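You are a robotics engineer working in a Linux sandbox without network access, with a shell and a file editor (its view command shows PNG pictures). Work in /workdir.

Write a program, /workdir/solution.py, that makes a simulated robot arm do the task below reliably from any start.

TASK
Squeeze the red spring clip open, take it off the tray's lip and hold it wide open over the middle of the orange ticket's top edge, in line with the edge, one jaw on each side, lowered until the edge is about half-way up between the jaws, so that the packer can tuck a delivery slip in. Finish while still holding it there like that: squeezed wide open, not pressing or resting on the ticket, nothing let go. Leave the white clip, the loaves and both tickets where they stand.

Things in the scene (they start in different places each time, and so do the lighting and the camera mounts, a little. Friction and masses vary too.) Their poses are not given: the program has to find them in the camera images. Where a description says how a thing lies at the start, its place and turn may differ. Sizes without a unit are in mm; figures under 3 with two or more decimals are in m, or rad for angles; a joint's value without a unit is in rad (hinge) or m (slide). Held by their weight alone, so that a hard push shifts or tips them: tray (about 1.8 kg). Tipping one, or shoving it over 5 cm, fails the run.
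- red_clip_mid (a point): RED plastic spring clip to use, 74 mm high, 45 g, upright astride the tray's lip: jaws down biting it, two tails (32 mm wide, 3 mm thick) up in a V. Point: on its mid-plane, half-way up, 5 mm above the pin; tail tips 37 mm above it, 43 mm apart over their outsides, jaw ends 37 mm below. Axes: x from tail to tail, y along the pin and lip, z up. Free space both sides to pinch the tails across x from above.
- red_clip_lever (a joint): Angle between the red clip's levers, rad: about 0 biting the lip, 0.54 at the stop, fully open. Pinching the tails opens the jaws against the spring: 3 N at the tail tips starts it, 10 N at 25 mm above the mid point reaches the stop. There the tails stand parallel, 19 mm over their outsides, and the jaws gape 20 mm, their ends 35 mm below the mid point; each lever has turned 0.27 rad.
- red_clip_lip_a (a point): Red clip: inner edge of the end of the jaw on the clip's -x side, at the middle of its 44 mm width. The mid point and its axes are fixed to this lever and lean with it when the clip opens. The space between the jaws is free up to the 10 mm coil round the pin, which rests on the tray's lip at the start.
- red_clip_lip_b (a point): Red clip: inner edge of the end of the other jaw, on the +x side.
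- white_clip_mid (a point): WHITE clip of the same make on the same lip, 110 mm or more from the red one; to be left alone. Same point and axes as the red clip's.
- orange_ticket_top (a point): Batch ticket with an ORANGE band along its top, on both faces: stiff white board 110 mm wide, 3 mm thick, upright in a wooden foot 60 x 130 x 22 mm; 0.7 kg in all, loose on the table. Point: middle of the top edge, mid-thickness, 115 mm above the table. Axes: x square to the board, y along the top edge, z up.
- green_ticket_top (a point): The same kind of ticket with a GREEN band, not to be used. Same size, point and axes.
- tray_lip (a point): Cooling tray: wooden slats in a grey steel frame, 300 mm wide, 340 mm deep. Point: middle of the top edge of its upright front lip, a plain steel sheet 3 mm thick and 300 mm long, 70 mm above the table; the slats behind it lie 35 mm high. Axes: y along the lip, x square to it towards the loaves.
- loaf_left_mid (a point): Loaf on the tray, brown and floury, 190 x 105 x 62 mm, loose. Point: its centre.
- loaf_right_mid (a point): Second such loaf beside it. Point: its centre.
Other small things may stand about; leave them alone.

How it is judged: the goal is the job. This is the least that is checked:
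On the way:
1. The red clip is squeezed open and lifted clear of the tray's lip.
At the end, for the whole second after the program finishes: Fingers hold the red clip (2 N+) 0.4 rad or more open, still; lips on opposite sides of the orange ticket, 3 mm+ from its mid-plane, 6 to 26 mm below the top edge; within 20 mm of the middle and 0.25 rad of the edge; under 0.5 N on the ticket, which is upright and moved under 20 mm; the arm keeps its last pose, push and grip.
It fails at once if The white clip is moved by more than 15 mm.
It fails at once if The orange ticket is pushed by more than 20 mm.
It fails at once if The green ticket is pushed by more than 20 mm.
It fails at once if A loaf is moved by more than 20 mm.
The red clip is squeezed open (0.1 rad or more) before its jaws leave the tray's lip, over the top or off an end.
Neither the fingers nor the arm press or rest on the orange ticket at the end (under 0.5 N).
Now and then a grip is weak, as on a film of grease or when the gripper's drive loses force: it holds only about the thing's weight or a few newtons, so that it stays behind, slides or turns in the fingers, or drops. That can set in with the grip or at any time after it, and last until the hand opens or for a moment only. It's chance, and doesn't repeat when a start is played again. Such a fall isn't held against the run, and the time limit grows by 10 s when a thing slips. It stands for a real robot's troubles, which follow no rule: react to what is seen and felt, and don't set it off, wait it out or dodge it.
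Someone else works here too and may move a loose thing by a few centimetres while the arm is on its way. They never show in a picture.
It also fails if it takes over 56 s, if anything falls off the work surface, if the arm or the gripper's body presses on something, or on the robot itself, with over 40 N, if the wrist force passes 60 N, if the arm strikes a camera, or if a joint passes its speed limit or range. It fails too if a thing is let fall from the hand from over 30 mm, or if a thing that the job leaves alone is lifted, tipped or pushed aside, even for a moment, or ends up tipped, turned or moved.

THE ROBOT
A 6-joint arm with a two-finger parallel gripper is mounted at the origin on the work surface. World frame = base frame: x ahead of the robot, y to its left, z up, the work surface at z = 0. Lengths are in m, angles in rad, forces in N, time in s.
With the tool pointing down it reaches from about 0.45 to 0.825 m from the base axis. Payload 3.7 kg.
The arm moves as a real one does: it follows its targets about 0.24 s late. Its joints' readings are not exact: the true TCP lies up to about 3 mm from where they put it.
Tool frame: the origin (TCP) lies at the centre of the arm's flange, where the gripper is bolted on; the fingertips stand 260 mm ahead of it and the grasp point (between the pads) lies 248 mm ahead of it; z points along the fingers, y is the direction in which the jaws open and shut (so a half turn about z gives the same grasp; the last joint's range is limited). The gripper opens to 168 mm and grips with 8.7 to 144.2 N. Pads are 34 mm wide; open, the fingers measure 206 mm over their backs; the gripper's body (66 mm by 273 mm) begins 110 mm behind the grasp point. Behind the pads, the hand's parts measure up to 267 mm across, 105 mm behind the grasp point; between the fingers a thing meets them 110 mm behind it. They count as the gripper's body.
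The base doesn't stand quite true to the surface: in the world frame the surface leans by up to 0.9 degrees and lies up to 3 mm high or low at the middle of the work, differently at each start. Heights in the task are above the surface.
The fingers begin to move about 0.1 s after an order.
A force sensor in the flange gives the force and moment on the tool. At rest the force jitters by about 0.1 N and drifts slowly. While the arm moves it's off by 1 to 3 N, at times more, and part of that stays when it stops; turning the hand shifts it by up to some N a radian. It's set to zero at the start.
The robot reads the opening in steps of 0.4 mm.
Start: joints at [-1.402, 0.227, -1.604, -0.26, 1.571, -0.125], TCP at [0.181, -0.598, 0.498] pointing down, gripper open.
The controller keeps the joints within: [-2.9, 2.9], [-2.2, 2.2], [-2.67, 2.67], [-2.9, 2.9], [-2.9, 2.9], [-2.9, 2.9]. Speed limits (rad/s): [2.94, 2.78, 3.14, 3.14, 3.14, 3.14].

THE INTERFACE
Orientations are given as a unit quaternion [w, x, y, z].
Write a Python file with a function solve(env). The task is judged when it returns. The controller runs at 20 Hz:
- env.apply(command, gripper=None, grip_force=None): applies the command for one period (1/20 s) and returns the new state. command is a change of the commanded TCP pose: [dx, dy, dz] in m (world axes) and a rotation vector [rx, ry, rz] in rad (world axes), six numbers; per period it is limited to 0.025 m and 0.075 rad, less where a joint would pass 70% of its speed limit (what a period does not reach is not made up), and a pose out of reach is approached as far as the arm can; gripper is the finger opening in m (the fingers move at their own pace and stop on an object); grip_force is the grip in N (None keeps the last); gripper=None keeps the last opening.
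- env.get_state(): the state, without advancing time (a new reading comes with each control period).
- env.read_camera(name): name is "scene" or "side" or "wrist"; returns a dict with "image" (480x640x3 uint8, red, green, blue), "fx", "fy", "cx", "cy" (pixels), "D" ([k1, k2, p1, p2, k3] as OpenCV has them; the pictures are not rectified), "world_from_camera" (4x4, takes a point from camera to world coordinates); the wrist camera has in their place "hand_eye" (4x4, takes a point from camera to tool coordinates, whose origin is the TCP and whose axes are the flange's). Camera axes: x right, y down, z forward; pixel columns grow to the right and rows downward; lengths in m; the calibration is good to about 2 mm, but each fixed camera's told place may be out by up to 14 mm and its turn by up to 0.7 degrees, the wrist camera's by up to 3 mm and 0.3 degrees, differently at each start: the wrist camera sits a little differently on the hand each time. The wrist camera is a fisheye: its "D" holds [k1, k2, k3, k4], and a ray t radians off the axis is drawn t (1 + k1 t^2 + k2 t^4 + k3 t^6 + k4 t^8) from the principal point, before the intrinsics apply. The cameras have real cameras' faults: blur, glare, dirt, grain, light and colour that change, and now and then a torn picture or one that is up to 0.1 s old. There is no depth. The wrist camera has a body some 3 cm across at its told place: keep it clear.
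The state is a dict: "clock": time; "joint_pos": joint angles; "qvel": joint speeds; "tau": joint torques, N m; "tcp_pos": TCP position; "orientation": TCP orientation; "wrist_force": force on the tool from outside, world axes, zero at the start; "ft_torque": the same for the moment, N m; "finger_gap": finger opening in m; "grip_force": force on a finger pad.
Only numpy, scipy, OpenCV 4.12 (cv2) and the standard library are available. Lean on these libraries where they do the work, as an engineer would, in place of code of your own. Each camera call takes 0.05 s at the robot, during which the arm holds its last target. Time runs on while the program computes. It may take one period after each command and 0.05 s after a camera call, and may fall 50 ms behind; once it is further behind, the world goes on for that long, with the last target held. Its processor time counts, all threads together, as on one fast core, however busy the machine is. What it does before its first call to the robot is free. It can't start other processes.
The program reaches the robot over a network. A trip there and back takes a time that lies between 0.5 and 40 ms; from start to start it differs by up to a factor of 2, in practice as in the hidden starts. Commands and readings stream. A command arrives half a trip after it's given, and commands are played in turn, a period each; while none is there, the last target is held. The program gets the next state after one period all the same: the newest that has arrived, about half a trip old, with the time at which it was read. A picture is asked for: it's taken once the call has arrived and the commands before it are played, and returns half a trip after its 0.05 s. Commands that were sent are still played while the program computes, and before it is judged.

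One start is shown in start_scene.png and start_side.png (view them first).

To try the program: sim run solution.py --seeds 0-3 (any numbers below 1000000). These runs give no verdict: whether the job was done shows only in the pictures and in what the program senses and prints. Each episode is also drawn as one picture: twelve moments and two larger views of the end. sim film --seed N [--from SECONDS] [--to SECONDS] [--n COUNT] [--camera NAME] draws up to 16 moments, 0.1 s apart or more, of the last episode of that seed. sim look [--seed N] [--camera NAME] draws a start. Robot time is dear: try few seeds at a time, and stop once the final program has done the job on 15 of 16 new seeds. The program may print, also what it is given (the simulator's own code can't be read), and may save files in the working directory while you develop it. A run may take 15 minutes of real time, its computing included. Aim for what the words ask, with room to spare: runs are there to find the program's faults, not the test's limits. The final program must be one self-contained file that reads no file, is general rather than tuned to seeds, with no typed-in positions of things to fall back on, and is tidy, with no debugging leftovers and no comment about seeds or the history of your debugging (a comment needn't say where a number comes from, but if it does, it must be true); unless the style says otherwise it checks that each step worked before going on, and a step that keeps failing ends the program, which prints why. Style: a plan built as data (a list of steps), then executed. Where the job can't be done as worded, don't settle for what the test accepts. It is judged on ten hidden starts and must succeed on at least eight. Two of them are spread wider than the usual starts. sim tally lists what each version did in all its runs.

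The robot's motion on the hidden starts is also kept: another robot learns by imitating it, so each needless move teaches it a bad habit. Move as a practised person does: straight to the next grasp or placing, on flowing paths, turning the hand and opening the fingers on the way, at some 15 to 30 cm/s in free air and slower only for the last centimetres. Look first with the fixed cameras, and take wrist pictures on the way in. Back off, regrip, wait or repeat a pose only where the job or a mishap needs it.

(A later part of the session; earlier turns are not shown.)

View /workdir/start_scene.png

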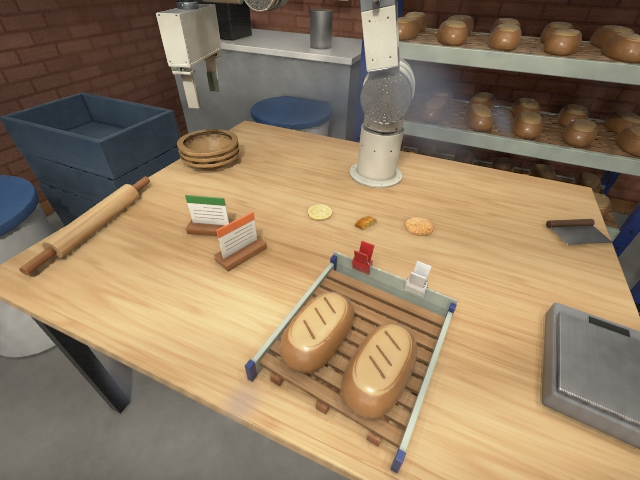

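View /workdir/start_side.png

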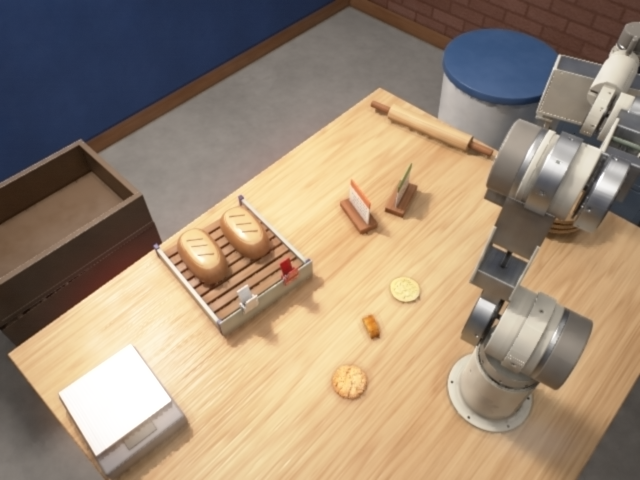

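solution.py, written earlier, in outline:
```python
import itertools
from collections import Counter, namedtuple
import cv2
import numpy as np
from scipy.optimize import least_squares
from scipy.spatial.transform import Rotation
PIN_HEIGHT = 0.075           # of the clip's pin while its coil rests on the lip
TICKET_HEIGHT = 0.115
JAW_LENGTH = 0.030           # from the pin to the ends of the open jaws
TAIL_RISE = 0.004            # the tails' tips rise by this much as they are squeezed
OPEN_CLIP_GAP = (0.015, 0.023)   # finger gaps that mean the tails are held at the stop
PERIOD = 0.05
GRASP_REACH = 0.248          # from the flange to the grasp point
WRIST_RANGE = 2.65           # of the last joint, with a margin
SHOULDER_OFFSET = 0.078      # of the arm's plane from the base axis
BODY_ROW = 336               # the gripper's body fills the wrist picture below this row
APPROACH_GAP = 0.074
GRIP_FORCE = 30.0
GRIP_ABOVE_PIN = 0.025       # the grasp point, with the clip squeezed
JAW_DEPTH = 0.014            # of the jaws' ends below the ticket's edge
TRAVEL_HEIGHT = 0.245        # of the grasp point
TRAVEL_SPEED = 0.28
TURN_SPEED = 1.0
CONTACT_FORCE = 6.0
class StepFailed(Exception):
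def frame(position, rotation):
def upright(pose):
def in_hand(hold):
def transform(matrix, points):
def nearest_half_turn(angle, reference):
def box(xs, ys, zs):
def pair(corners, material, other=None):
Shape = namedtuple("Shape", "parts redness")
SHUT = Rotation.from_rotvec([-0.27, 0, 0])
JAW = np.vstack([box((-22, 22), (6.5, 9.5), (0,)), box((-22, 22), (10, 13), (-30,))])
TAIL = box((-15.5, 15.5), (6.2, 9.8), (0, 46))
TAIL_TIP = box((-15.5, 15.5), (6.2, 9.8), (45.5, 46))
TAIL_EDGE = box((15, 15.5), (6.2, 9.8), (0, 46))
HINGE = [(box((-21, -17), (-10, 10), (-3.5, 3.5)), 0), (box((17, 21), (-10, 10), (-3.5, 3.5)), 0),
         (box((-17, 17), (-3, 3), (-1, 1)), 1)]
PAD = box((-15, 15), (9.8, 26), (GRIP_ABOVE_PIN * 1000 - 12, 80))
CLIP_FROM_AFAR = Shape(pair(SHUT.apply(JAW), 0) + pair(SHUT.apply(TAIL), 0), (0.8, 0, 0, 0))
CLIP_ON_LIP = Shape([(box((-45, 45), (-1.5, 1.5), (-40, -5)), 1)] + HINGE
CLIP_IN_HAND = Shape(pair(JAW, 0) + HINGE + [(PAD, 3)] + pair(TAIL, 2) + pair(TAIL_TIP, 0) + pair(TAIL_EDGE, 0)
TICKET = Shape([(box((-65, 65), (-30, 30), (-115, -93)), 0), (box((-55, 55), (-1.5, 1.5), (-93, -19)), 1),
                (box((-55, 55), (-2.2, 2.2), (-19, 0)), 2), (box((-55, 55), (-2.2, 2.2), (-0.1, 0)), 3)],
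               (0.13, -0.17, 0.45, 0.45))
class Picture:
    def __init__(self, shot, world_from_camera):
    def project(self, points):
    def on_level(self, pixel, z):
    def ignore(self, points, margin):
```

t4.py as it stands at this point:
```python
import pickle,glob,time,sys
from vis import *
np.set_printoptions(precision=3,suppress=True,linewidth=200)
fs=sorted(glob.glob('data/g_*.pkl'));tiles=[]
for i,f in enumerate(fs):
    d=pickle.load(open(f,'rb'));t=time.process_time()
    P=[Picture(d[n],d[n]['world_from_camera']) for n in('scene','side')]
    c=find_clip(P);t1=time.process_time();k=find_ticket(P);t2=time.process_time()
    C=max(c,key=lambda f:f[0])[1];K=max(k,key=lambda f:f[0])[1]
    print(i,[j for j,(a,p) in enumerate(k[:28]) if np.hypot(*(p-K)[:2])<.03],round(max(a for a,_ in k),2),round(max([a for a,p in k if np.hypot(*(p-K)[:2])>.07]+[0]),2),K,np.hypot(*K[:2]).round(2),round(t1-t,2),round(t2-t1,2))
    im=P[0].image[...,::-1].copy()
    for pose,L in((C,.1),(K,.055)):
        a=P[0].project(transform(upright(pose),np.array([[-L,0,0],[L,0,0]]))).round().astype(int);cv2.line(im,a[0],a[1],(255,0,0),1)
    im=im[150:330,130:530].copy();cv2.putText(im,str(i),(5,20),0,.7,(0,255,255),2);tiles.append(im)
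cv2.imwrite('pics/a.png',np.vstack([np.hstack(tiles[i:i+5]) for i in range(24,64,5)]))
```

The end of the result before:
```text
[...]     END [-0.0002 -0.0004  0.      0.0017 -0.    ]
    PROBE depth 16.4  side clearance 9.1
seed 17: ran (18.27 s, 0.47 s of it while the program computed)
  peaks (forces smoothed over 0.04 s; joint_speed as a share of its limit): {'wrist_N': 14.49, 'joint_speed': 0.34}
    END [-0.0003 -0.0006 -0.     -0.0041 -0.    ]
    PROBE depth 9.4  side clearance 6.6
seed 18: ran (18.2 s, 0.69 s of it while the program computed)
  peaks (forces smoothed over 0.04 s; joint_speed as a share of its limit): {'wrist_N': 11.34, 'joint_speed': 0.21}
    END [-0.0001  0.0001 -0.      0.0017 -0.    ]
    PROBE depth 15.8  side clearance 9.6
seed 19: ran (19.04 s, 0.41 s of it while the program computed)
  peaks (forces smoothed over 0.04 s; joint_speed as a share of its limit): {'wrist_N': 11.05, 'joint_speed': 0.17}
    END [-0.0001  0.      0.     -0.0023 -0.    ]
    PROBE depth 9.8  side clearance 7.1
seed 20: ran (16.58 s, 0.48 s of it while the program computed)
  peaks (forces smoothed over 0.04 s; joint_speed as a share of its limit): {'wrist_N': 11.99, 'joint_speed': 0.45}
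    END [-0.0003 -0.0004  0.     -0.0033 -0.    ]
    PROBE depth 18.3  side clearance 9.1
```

```bash
cd /workdir; cat > off2.py <<'E'
import pickle,sys,re,time,numpy as np,cv2
from solution import *
np.set_printoptions(precision=1,suppress=True,linewidth=220)
files=re.findall(r'(\S+pkl)',open('out2.txt').read())
T3=[(TICKET.parts[0][0],0),(TICKET.parts[1][0],1),(box((-55,55),(-1.8,1.8),(-19,0)),2)]
FING=box((-15,15),(9.8,26),(13,70))
def scene(p,tk,clipM,x):
    near=np.sign(transform(np.linalg.inv(clipM),p.eye)[1]);m=np.r_[1,near,1];f=m*[1,-1,1]
    C=clipM.copy();C[2,3]+=x[2];C[:3,3]+=C[:3,0]*x[3]+C[:3,1]*x[4]
    far=[(JAW*f,3),(TAIL*f,3)];nr=[(HINGE[0][0],3),(HINGE[1][0],3),(JAW*m,3),(TAIL*m,3),(FING*m,1)]
    W=lambda M,L:[(transform(M,c),k) for c,k in L]
    return Shape(W(C,[(FING*f,1)]+far)+W(upright(tk),T3)+W(C,nr),(.13,-.17,.45,.8))
def side_fit(p,tk,clipM,blur,chs):
    x0=np.zeros(5);sh=scene(p,tk,clipM,x0)
    loc=Shape([(c-tk[:3],k) for c,k in sh.parts],sh.redness)
    s,g=match(p,loc,np.r_[tk[:3],0],.04);x0[:2]=g[:2]-tk[:2]
    pl=lambda x:upright([x[0],x[1],0,0])
    w=p.window(sh,pl(x0),6);l,t,W,H=w
    shares=p.draw(sh,pl(x0),w,1,1);r,c=np.nonzero(cv2.dilate(shares[...,2]+shares[...,3]+(shares[...,1] if WIDE else 0),np.ones((7,7)))>.3)
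    seen=p.chroma[t+r,l+c][:,chs].astype(float);noise=1.0*seen.std();st=np.r_[.003,.003,.003,.003,.003];sp=np.r_[.02,.02,.01,.0015,.001]
    def res(x):
        y=x0+x*st;B=np.c_[p.draw(scene(p,tk,clipM,y),pl(y),w,blur,6)[r,c],np.ones(len(r))]
        return np.r_[((seen-B@np.linalg.solve(B.T@B+1e-3*np.eye(5),B.T@seen))/noise).ravel(),x*st/sp]
    R=least_squares(res,np.zeros(5),lambda x:np.array([res(x+d)-res(x-d) for d in .5*np.eye(5)]).T,x_scale=4.,max_nfev=6,ftol=3e-3)
    y=x0+R.x*st;cov=np.linalg.inv(R.jac.T@R.jac)
    return y,cov[2,2]**.5*3,1-(R.fun[:-5]*noise).var()/seen.var(0).mean(),s,(scene(p,tk,clipM,y),pl(y))
tiles=[]
for WIDE,blur,chs in((0,1.,[0,1]),(1,1.,[0,1]),(0,1.,[0])):
  print(WIDE,blur,chs)
  for f in files:
    log,pics,info=pickle.load(open(f,'rb'));tk=info['ticket'];o={'scene':[],'side':[]}
    for c in pics[2:]:
        if c['name']=='wrist':continue
        p=Picture(c,c['world_from_camera']);s=c['before'];s2=c['state']
        M=frame((s['tcp_pos']+s2['tcp_pos'])/2,Rotation.from_quat(s['orientation'],scalar_first=True))@in_hand(info['hold'])
        e=log[-1][2];Mf=frame(e['tcp_pos'],Rotation.from_quat(e['orientation'],scalar_first=True))@in_hand(info['hold'])
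        t=time.process_time();y,sd,ex,sc,(sh,P)=side_fit(p,tk,M,blur,chs)
        o[c['name']].append((1e3*(tk[2]-(Mf[2,3]+y[2]-.03))-info['depth'],sd,ex*100,sc*100,(time.process_time()-t)*1e3))
        if c is pics[-1] or c is pics[-2]:
            if len(tiles)<20:
                u,v=p.project(transform(P,tk[:3])).astype(int);im=cv2.resize(c['image'][v-30:v+30,u-30:u+30,::-1],None,fx=6,fy=6,interpolation=cv2.INTER_CUBIC)
                for k,m in sh.parts:
                    if m in(2,3):cv2.polylines(im,[cv2.convexHull(((p.project(transform(P,k))-(u-30,v-30)+.5)*6-.5).round().astype(np.int32))],True,(255,255,0),1)
                tiles.append(im)
    a,b=np.array(o['scene']),np.array(o['side']);print(round(info['depth'],1),a[:,0],a[:,1:].mean(0),'|',b[:,0],b[:,1:].mean(0))
cv2.imwrite('pics/a.png',np.vstack([np.hstack(tiles[k:k+10:2]) for k in(0,1,10,11)]))
E
OMP_NUM_THREADS=1 python3 off2.py
```

View /workdir/pics/a.png

```text
0 1.0 [0, 1]
17.1 [-6.7 -5.4 -5.1 -5.1 -5.1 -4.9] [ 0.8 89.3 83.3 21.8] | [-13.4  -5.6  -4.1  -4.8  -5.5  -5.1] [ 1.4 80.  77.3 24.5]
18.3 [-2.8 -2.9 -1.8 -1.9 -2.7 -2.4] [ 1.  71.9 72.9 26.4] | [-8.5 -6.4 -3.3 -9.1 -7.1 -7. ] [ 1.3 83.8 86.9 20.1]
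13.1 [-4.2 -5.3 -4.9 -4.4 -4.5 -2.8] [ 0.9 81.5 76.  26.8] | [-5.7 -6.3 -8.1 -5.9 -5.5 -1.1] [ 1.3 85.  87.4 22.7]
17.4 [-6.2 -5.3 -2.2 -3.8 -5.6 -2.6] [ 1.  70.8 80.7 19.8] | [-8.8 -6.  -5.7 -7.  -5.7 -3.4] [ 1.6 76.3 66.2 19.6]
7.6 [-2.8 -1.8 -1.6 -3.2 -3.7 -4.3] [ 0.7 88.  74.4 29.6] | [-2.   0.4  2.2  3.   1.6  5.4] [ 2.1 56.8 64.8 19.6]
16.4 [-1.1 -0.6 -0.4 -0.1  5.6 -1.1] [ 1.  78.7 60.4 29. ] | [-3.8  2.7  0.4 -2.  -2.  -3.9] [ 1.8 62.4 54.2 17.4]
9.4 [-5.4 -2.2 -2.6 -2.6 -2.9 -1.5] [ 0.7 90.7 82.6 28.2] | [-8.1 -4.2 -3.  -1.9 -2.7  1.8] [ 1.9 86.1 86.3 25. ]
15.8 [ 0.7 -2.2 -2.1 -3.8 -3.6 -3.3] [ 1.  74.5 77.1 24.4] | [-8.6 -7.7 -8.9 -6.4 -6.9 -6.7] [ 1.3 79.1 75.9 26.8]
9.8 [-7.1 -5.4 -6.2 -5.2 -5.1 -5. ] [ 1.  87.5 83.3 24.4] | [-6.8 -5.5 -5.3 -4.  -4.4 -4.4] [ 1.2 90.  72.6 23.3]
18.3 [-9.2 -7.1 -7.5 -6.5 -7.9 -7.4] [ 1.  70.1 75.1 25.3] | [-10.5  -7.5  -6.5  -8.  -10.8  -6.9] [ 1.2 76.9 82.2 19.7]
1 1.0 [0, 1]
17.1 [-7.1 -5.7 -4.8 -4.7 -5.4 -5. ] [ 0.7 86.9 83.3 22.8] | [-10.9  -4.6  -6.   -7.5  -3.3  -1.1] [ 1.3 73.1 77.3 21.4]
18.3 [-5.8 -7.1 -4.4 -6.5 -6.5 -5.5] [ 0.8 67.3 72.9 32.4] | [ -8.3  -7.3  -5.7 -10.   -6.4  -5.4] [ 1.2 83.1 86.9 21.9]
13.1 [-2.5 -2.6 -2.6 -2.5 -2.1 -0.3] [ 0.7 72.8 76.  26.1] | [-7.  -5.2 -7.1 -5.3 -6.2 -1.3] [ 1.1 81.4 87.4 25.5]
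17.4 [-5.8 -2.6 -1.5 -3.  -4.9 -2.4] [ 0.9 71.9 80.7 22. ] | [-9.6 -5.8 -2.5 -7.8 -4.1 -0.2] [ 1.5 72.9 66.2 22.9]
7.6 [-1.8 -2.  -1.8 -2.5 -3.7 -4. ] [ 0.6 88.9 74.4 38.1] | [ 0.9 -0.6  2.1 -0.6  2.3  2.7] [ 1.8 55.1 64.8 23.7]
16.4 [-3.7 -5.  -3.5 -3.  -4.2 -3.7] [ 0.7 73.8 60.4 25.9] | [-1.9  2.6 -1.6 -0.6 -2.8 -1.3] [ 1.8 71.4 54.2 18.1]
9.4 [-5.8 -2.2 -2.8 -2.8 -3.1 -1.5] [ 0.7 91.9 82.6 29.9] | [-12.3  -7.7  -4.9  -4.3  -5.4  -3. ] [ 1.5 81.1 86.3 27.3]
15.8 [-2.  -1.9 -3.1 -5.4 -4.6 -2.4] [ 0.9 75.  77.1 30.7] | [-8.1 -6.9 -9.2 -6.8 -9.1 -9.8] [ 1.1 77.  75.9 28.8]
9.8 [-8.  -6.1 -6.  -5.7 -5.3 -3.1] [ 0.9 82.8 83.3 27.6] | [-6.4 -6.  -4.3 -4.3 -4.7 -4.6] [ 1.1 87.9 72.6 26.4]
18.3 [-9.6 -6.8 -7.5 -5.7 -8.2 -7.5] [ 0.9 75.1 75.1 25.5] | [-10.1  -8.1  -6.5  -7.2 -10.6  -4.2] [ 1.1 76.5 82.2 22.6]
0 1.0 [0]
17.1 [-6.4 -5.  -4.6 -5.  -4.6 -4.5] [ 0.9 90.8 83.3 20.6] | [-10.7  -6.4  -4.5  -6.4  -8.7  -4.6] [ 1.6 81.3 77.3 22.3]
18.3 [-1.6  0.4 -0.4 -1.3 -1.  -1.8] [ 1.1 73.2 72.9 27.1] | [-8.4 -7.2 -3.9 -9.1 -8.1 -6.2] [ 1.5 87.6 86.9 19.5]
13.1 [-4.3 -5.2 -5.2 -4.8 -4.1 -3.8] [ 1.  85.4 76.  27.6] | [-6.5 -6.4 -8.  -5.3 -5.8 -2.3] [ 1.5 88.1 87.4 23.1]
17.4 [-7.  -3.8 -2.5 -4.  -8.1 -3. ] [ 1.1 75.1 80.7 23.2] | [-9.3 -6.  -4.1 -5.8 -4.4 -2.8] [ 1.8 79.2 66.2 21.5]
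7.6 [-2.9 -1.7 -2.1 -3.  -4.1 -5.2] [ 0.8 87.  74.4 32. ] | [-0.3 -0.3  1.  -1.2  0.4  2.5] [ 2.3 69.2 64.8 21.5]
16.4 [-1.2 -4.  -3.1 -6.1  1.6 -3.3] [ 0.9 73.5 60.4 29.6] | [-3.9  3.6 -0.1 -1.6 -3.6 -3.9] [ 2.  70.7 54.2 18.1]
9.4 [-5.9 -2.6 -3.2 -2.9 -3.  -1.4] [ 0.8 90.4 82.6 31.1] | [-9.  -5.6 -2.2 -1.6 -3.7  1.1] [ 2.1 87.5 86.3 23.3]
15.8 [-0.7 -1.5 -2.7 -3.6 -4.8 -3.1] [ 1.2 73.6 77.1 25.4] | [-7.5 -8.6 -8.7 -5.  -9.8 -8.1] [ 1.4 80.3 75.9 21.4]
9.8 [-7.7 -6.  -6.1 -4.8 -5.  -5.1] [ 1.2 89.4 83.3 24.9] | [-6.4 -5.6 -5.5 -4.1 -4.6 -4.4] [ 1.3 91.2 72.6 24.5]
18.3 [-8.1 -6.2 -6.5 -6.1 -8.  -6.1] [ 1.1 71.7 75.1 24. ] | [-11.8  -7.8  -4.4  -8.  -10.8  -7.4] [ 1.4 79.5 82.2 21.2]
```

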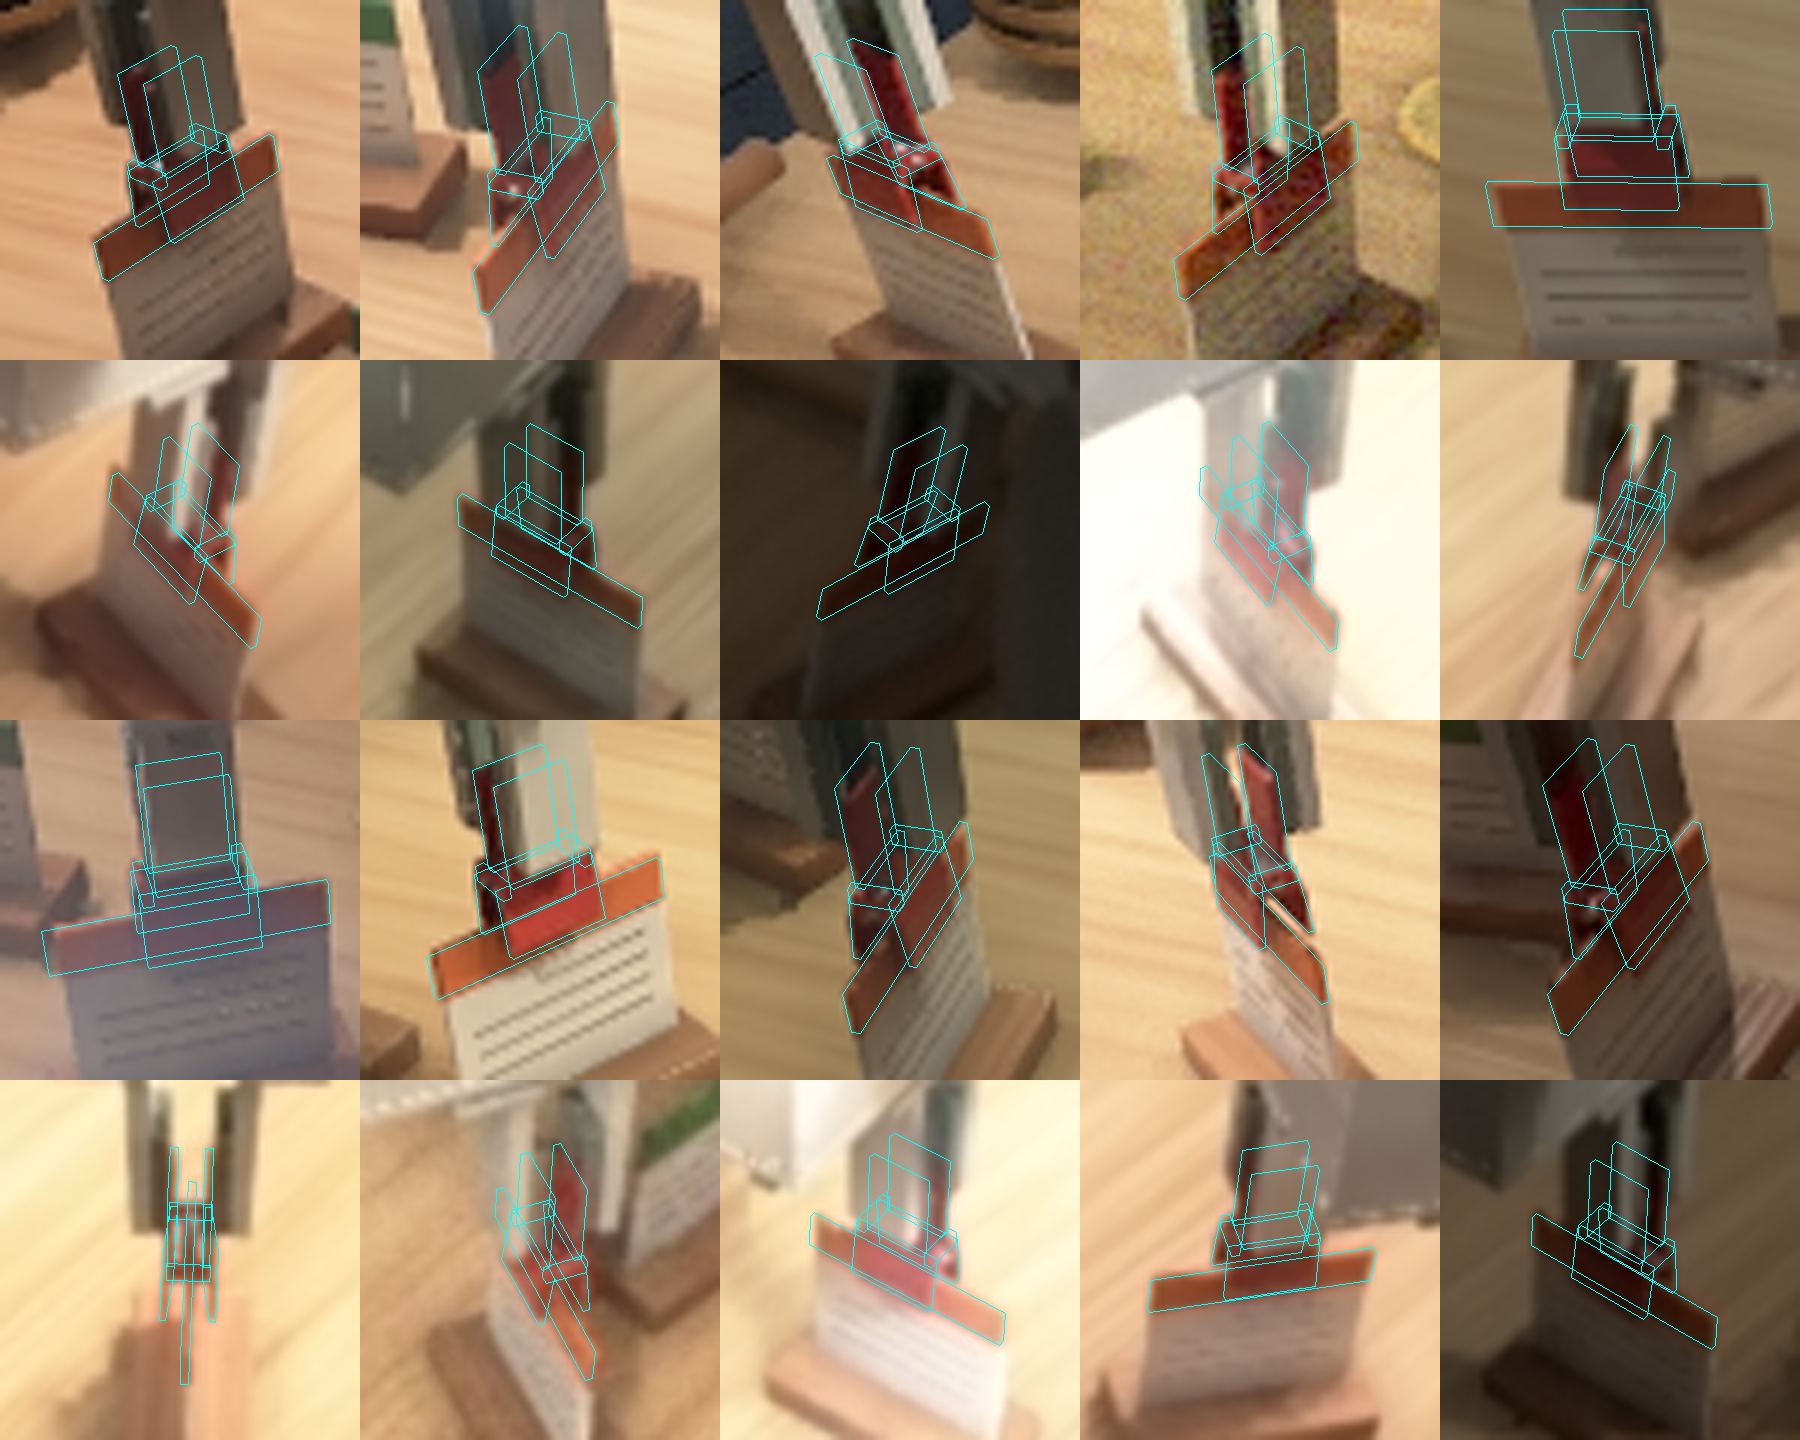

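```bash
cd /workdir; python3 - <<'E'
s=open('off2.py').read()
s=s.replace("FING=box((-15,15),(9.8,26),(13,70))","FING=box((-16,16),(9.8,28),(13,90))")
s=s.replace("C=clipM.copy();C[2,3]+=x[2];C[:3,3]+=C[:3,0]*x[3]+C[:3,1]*x[4]","C=clipM.copy();C[2,3]+=x[2];C[:3,3]+=C[:3,0]*x[3]+C[:3,1]*x[4];F=C.copy();F[2,3]+=x[5]")
s=s.replace(",(TAIL*m,3),(FING*m,1)]",",(TAIL*m,3)]").replace("W(C,[(FING*f,1)]+far)+W(upright(tk),T3)+W(C,nr)","W(F,[(FING*f,1)])+W(C,far)+W(upright(tk),T3)+W(C,nr)+W(F,[(FING*m,1)])")
s=s.replace("x0=np.zeros(5)","x0=np.r_[0,0,0,0,0,.004]").replace("st=np.r_[.003,.003,.003,.003,.003];sp=np.r_[.02,.02,.01,.0015,.001]","st=np.r_[.003,.003,.003,.003,.003,.003];sp=np.r_[.02,.02,.01,.0015,.001,.004]").replace("np.zeros(5),lambda","np.zeros(6),lambda").replace(".5*np.eye(5)]",".5*np.eye(6)]").replace("fun[:-5]","fun[:-6]").replace("sd,ex*100","y[5]*1e3,sd,ex*100")
s=s.replace("((0,1.,[0,1]),(1,1.,[0,1]),(0,1.,[0]))","((0,1.,[0,1]),(0,1.,[0]))")
open('off2.py','w').write(s)
E
OMP_NUM_THREADS=1 python3 off2.py; sim film --seed 16 --from 10.5 --to 11 --n 1 --camera side;  sim film --seed 16 --from 10.5 --to 11 --n 1 --camera wrist
```

View /workdir/pics/a.png

```text
0 1.0 [0, 1]
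17.1 [-6.5 -5.1 -4.2 -4.9 -4.2 -4.3] [ 2.3  0.9 89.2 82.4 24.9] | [-11.8  -3.9  -3.7  -6.8  -3.3  -3.7] [ 3.9  1.5 82.2 78.6 24.9]
18.3 [-0.8  2.8  3.7  3.3  2.5  1.7] [12.1  1.1 78.8 69.5 35.1] | [-5.1 -5.4 -2.6 -4.7 -2.8 -5.3] [ 9.1  1.4 86.4 87.  23.5]
13.1 [-4.1 -5.2 -5.2 -5.2 -5.2 -2.1] [ 0.9  0.9 81.8 72.6 32.1] | [-5.2 -6.3 -7.6 -5.5 -5.2 -1.6] [ 1.6  1.4 85.9 87.4 23.5]
17.4 [-4.  -2.1 -0.9 -1.4 -4.3 -0.6] [ 9.6  1.  75.7 81.6 27.3] | [-7.8 -3.5 -1.9 -4.2 -3.5  2. ] [14.4  1.7 82.6 67.8 26.8]
7.6 [-1.   0.  -0.7 -1.4 -2.1 -0.6] [ 4.7  0.8 89.7 78.7 33.9] | [-1.4  0.4  1.1  1.7  1.9  5.3] [ 7.3  2.1 56.5 62.7 23.7]
16.4 [-1.2 -0.2  0.1  0.4 10.1  0.4] [ 7.3  1.1 78.4 58.6 34.5] | [-2.6  4.6  0.6  0.3  0.4 -6.3] [ 7.1  1.8 63.  52.1 19.5]
9.4 [-7.2 -3.3 -3.7 -3.4 -3.3 -0.5] [-0.   0.8 92.  84.8 31.9] | [-8.9 -3.3 -0.3  1.9  0.5  2.3] [ 3.9  2.  88.  86.4 25.7]
15.8 [ 2.7  1.8  0.7  0.4 -0.4 -0.7] [13.9  1.  83.6 76.7 33.3] | [-4.8 -4.6 -5.2 -2.2 -1.8 -1.9] [14.5  1.3 86.4 76.9 25.4]
9.8 [-6.8 -4.6 -5.9 -4.5 -3.9 -3.4] [ 3.2  1.1 88.  83.6 27.3] | [-6.3 -5.1 -4.2 -3.3 -2.4 -3.1] [ 4.3  1.3 90.9 74.2 26.7]
18.3 [-7.1 -5.5 -6.  -3.9 -7.  -7.8] [ 5.5  1.  72.2 75.9 29.5] | [-7.8 -5.2 -1.2 -4.2 -4.3 -3.5] [10.2  1.3 81.1 83.3 24.1]
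0 1.0 [0]
17.1 [-5.9 -4.6 -4.  -4.9 -3.9 -4. ] [ 2.6  1.  90.8 82.4 25. ] | [-12.2  -3.4  -3.9  -6.8  -5.2  -4.1] [ 3.9  1.7 83.6 78.6 25.5]
18.3 [1.6 3.8 4.8 3.9 3.4 2. ] [13.1  1.2 83.2 69.5 30.7] | [-5.8 -4.8 -2.9 -4.8 -4.  -4.8] [ 9.   1.6 90.8 87.  25.5]
13.1 [-4.6 -5.6 -4.1 -4.9 -4.5 -2.6] [ 1.3  1.  85.7 72.6 29.7] | [-5.4 -6.1 -8.4 -5.  -4.7 -0.9] [ 2.1  1.6 89.2 87.4 28.7]
17.4 [-3.5 -2.1 -1.3 -1.9 -4.5 -0.4] [ 9.8  1.2 81.5 81.6 30. ] | [-7.2 -2.1 -2.5 -3.4 -0.3  2.8] [14.4  1.8 86.9 67.8 23.4]
7.6 [-1.1 -0.4 -1.6 -1.5 -2.4  2.8] [ 5.2  0.9 89.4 78.7 33.2] | [-1.   1.5  0.7 -1.2  1.9  2.8] [ 7.2  2.4 69.  62.7 25. ]
16.4 [ -1.   -4.7  -3.8 -10.5  10.7  -3. ] [ 4.5  1.2 74.1 58.6 34.3] | [-2.9  3.9  0.6 -0.  -0.6 -5.8] [ 6.5  2.  71.3 52.1 18. ]
9.4 [-7.1 -3.4 -3.8 -3.6 -3.6  0.5] [ 0.3  0.9 92.  84.8 33.1] | [-7.5 -3.8 -0.9  0.5  0.7  0.3] [ 4.8  2.1 90.  86.4 27.7]
15.8 [ 4.   1.4  1.2  1.1 -0.  -0.3] [14.6  1.2 85.6 76.7 35.7] | [-5.2 -5.8 -6.2 -2.4 -2.5 -3.3] [13.7  1.5 88.3 76.9 26.4]
9.8 [-6.8 -5.3 -5.6 -4.1 -4.1 -4.2] [ 3.3  1.3 90.1 83.6 29.9] | [-6.2 -5.3 -4.1 -3.1 -2.6 -3. ] [ 4.4  1.4 92.3 74.2 26.1]
18.3 [-6.7 -4.9 -5.5 -2.6 -6.3 -6.1] [ 5.5  1.2 73.9 75.9 29.8] | [-8.7 -5.7 -2.3 -3.  -5.1 -3.3] [10.5  1.5 84.8 83.3 28.1]
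picture: /workdir/pics/part_0_16.png
picture: /workdir/pics/part_1_16.png
```

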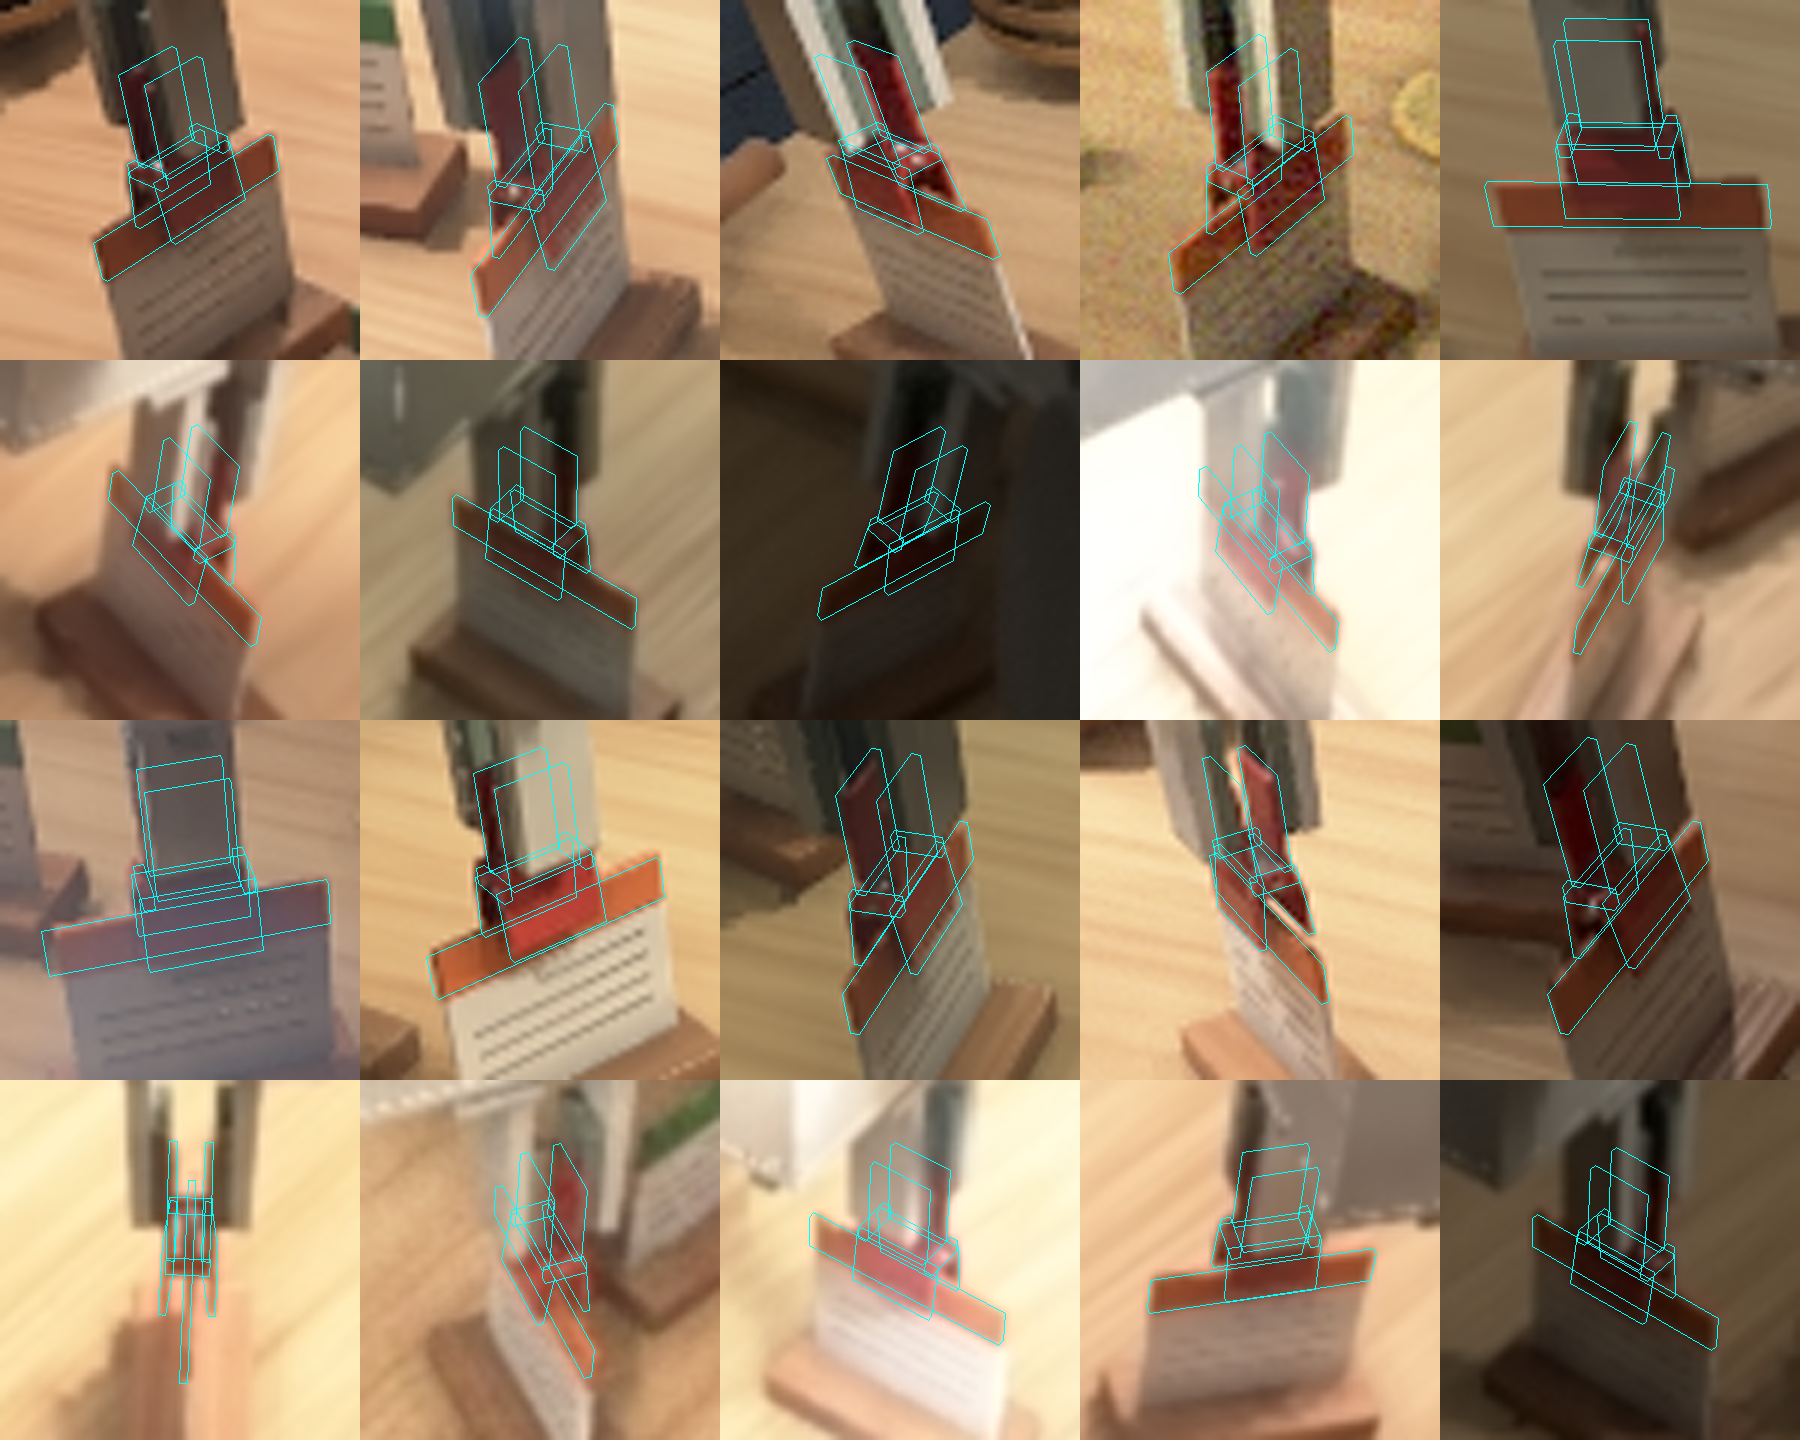

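```bash
cd /workdir; grep -B1 "STEP squeeze" out2.txt | grep " C " | sed 's/.*->//' ; python3 - <<'E'
s=open('off2.py').read()
s=s.replace("def scene(","JAW=JAW.copy();JAW[:4,2]=.004\ndef scene(").replace("((0,1.,[0,1]),(0,1.,[0]))","((0,1.,[0,1]),(0,.8,[0,1]))").replace("T3=[","BH=19\nT3=[")
open('off2.py','w').write(s)
E
OMP_NUM_THREADS=1 python3 off2.py
```

View /workdir/pics/part_1_16.png

```text
 [0.4809 0.2421 0.0742 1.3717] 10 v0.00 27ms
 [0.4185 0.1191 0.0815 1.5265] 10 v0.00 20ms
 [0.5532 0.0666 0.077  1.4843] 10 v0.00 23ms
 [0.4438 0.2909 0.0834 2.022 ] 10 v0.00 24ms
 [0.5395 0.3739 0.0841 1.0517] 10 v0.00 28ms
 [0.5284 0.1845 0.0845 1.0857] 9 v0.00 27ms
 [0.4706 0.3055 0.0775 1.7104] 10 v0.00 15ms
 [0.4335 0.3136 0.0898 1.5021] 10 v0.00 37ms
 [0.593  0.3592 0.081  1.4614] 10 v0.00 25ms
 [0.5475 0.1383 0.0833 1.8011] 10 v0.00 26ms
0 1.0 [0, 1]
17.1 [-6.4 -5.1 -4.3 -4.8 -4.1 -4.2] [ 2.3  0.9 89.1 82.3 25.9] | [-12.1  -3.4  -4.   -6.7  -3.8  -4.1] [ 4.1  1.6 82.2 78.6 27.7]
18.3 [-0.6  2.5  3.7  3.1  3.4  1.2] [12.   1.1 78.8 69.5 37.6] | [-5.6 -5.1 -3.7 -5.1 -3.  -5. ] [ 9.3  1.4 86.3 86.8 27. ]
13.1 [-4.3 -4.9 -4.8 -4.9 -5.3 -2.1] [ 1.   0.9 81.7 72.7 34.1] | [-4.9 -6.5 -8.1 -5.  -4.1 -1.5] [ 1.7  1.4 85.9 87.4 26.7]
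17.4 [-4.  -2.  -0.4 -1.6 -4.1 -0.8] [ 9.6  1.  75.6 81.5 25.6] | [-7.9 -2.8 -2.1 -3.2 -2.9  2. ] [14.6  1.7 82.5 67.7 27. ]
7.6 [-0.4 -0.1 -0.9 -1.6 -2.1 -0.1] [ 4.6  0.8 89.4 78.5 37.5] | [2.3 0.8 0.7 5.  1.5 4.5] [ 7.6  2.1 56.5 62.8 21.8]
16.4 [-1.1  0.   0.3  0.6  9.8  0.7] [ 7.3  1.1 78.1 58.7 33. ] | [-3.1  1.   0.8 -1.3 -2.5 -5.1] [ 7.1  1.8 62.8 52.2 16.1]
9.4 [-6.8 -3.  -3.6 -3.1 -3.3 -0.2] [ 0.1  0.8 91.9 84.7 37. ] | [-8.9 -3.6 -0.   1.8 -0.1  2.4] [ 4.   1.9 88.  86.5 28.2]
15.8 [ 4.6  3.   1.3  0.6 -0.5  0.1] [14.   1.1 83.7 76.7 36.5] | [-4.9 -5.1 -5.4 -1.7 -1.9 -2.7] [14.4  1.3 86.2 76.8 27.3]
9.8 [-6.5 -4.6 -5.7 -4.  -4.1 -3.7] [ 3.2  1.1 88.1 83.6 31.9] | [-6.2 -4.9 -4.  -3.1 -2.2 -2.6] [ 4.4  1.3 90.8 74.2 28.6]
18.3 [-6.7 -5.3 -5.6 -3.8 -6.6 -7.7] [ 5.5  1.  72.  75.8 29. ] | [-9.  -5.1 -1.  -4.2 -5.2 -3.9] [10.2  1.3 81.  83.2 24.1]
0 0.8 [0, 1]
17.1 [-6.1 -4.8 -4.3 -4.7 -4.1 -4.4] [ 2.5  0.8 88.9 82.3 25.8] | [-10.   -3.6  -3.6  -5.9  -3.7  -3.2] [ 4.   1.5 80.6 78.6 25.6]
18.3 [-0.5  3.2  3.9  3.   3.1  2.6] [12.   1.  77.9 69.5 35.5] | [-4.6 -4.4 -2.7 -4.3 -2.6 -5. ] [ 9.2  1.3 85.1 86.8 22.1]
13.1 [-4.  -4.9 -4.2 -4.9 -5.  -2.7] [ 1.   0.9 81.2 72.7 29.2] | [-4.8 -5.7 -7.9 -5.2 -4.5 -0.5] [ 2.   1.4 84.7 87.4 24.6]
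17.4 [-3.7 -1.8 -0.5 -1.  -3.8 -1.1] [ 9.5  1.  75.2 81.5 28.1] | [-7.6 -3.2 -2.1 -2.7 -2.2  2.1] [14.4  1.6 80.7 67.7 25.1]
7.6 [-0.8 -0.1 -0.5 -1.4 -2.2 -0.2] [ 4.7  0.7 88.1 78.5 37.3] | [ 0.7 -0.7  0.4  2.   2.1  5.8] [ 7.5  2.  55.2 62.8 23.4]
16.4 [-1.3 -0.3  0.1  0.8  9.6  0.6] [ 7.4  1.  77.2 58.7 33.9] | [-3.2  4.1  0.6 -1.2 -2.6 -2.2] [ 7.1  1.7 59.  52.2 20. ]
9.4 [-6.5 -3.2 -3.2 -3.6 -3.  -0.1] [ 0.1  0.8 91.4 84.7 35.9] | [-8.3 -3.  -0.2  0.2  0.9  2.6] [ 4.3  1.8 86.  86.5 27.5]
15.8 [ 3.3  2.6  1.2  0.9  0.7 -0.4] [13.9  1.  83.  76.7 36.2] | [-4.5 -5.4 -5.  -1.5 -1.8 -3.2] [14.2  1.3 84.4 76.8 30.7]
9.8 [-6.5 -4.6 -5.  -3.4 -3.1 -3.6] [ 3.4  1.  88.1 83.6 29.6] | [-5.8 -4.9 -3.9 -2.2 -2.2 -2.2] [ 4.4  1.2 89.3 74.2 28.2]
18.3 [-6.3 -5.2 -5.2 -2.4 -6.5 -7.3] [ 6.   0.9 71.7 75.8 32.8] | [-8.6 -5.  -1.3 -3.6 -4.8 -4. ] [10.1  1.3 79.9 83.2 24.3]
```

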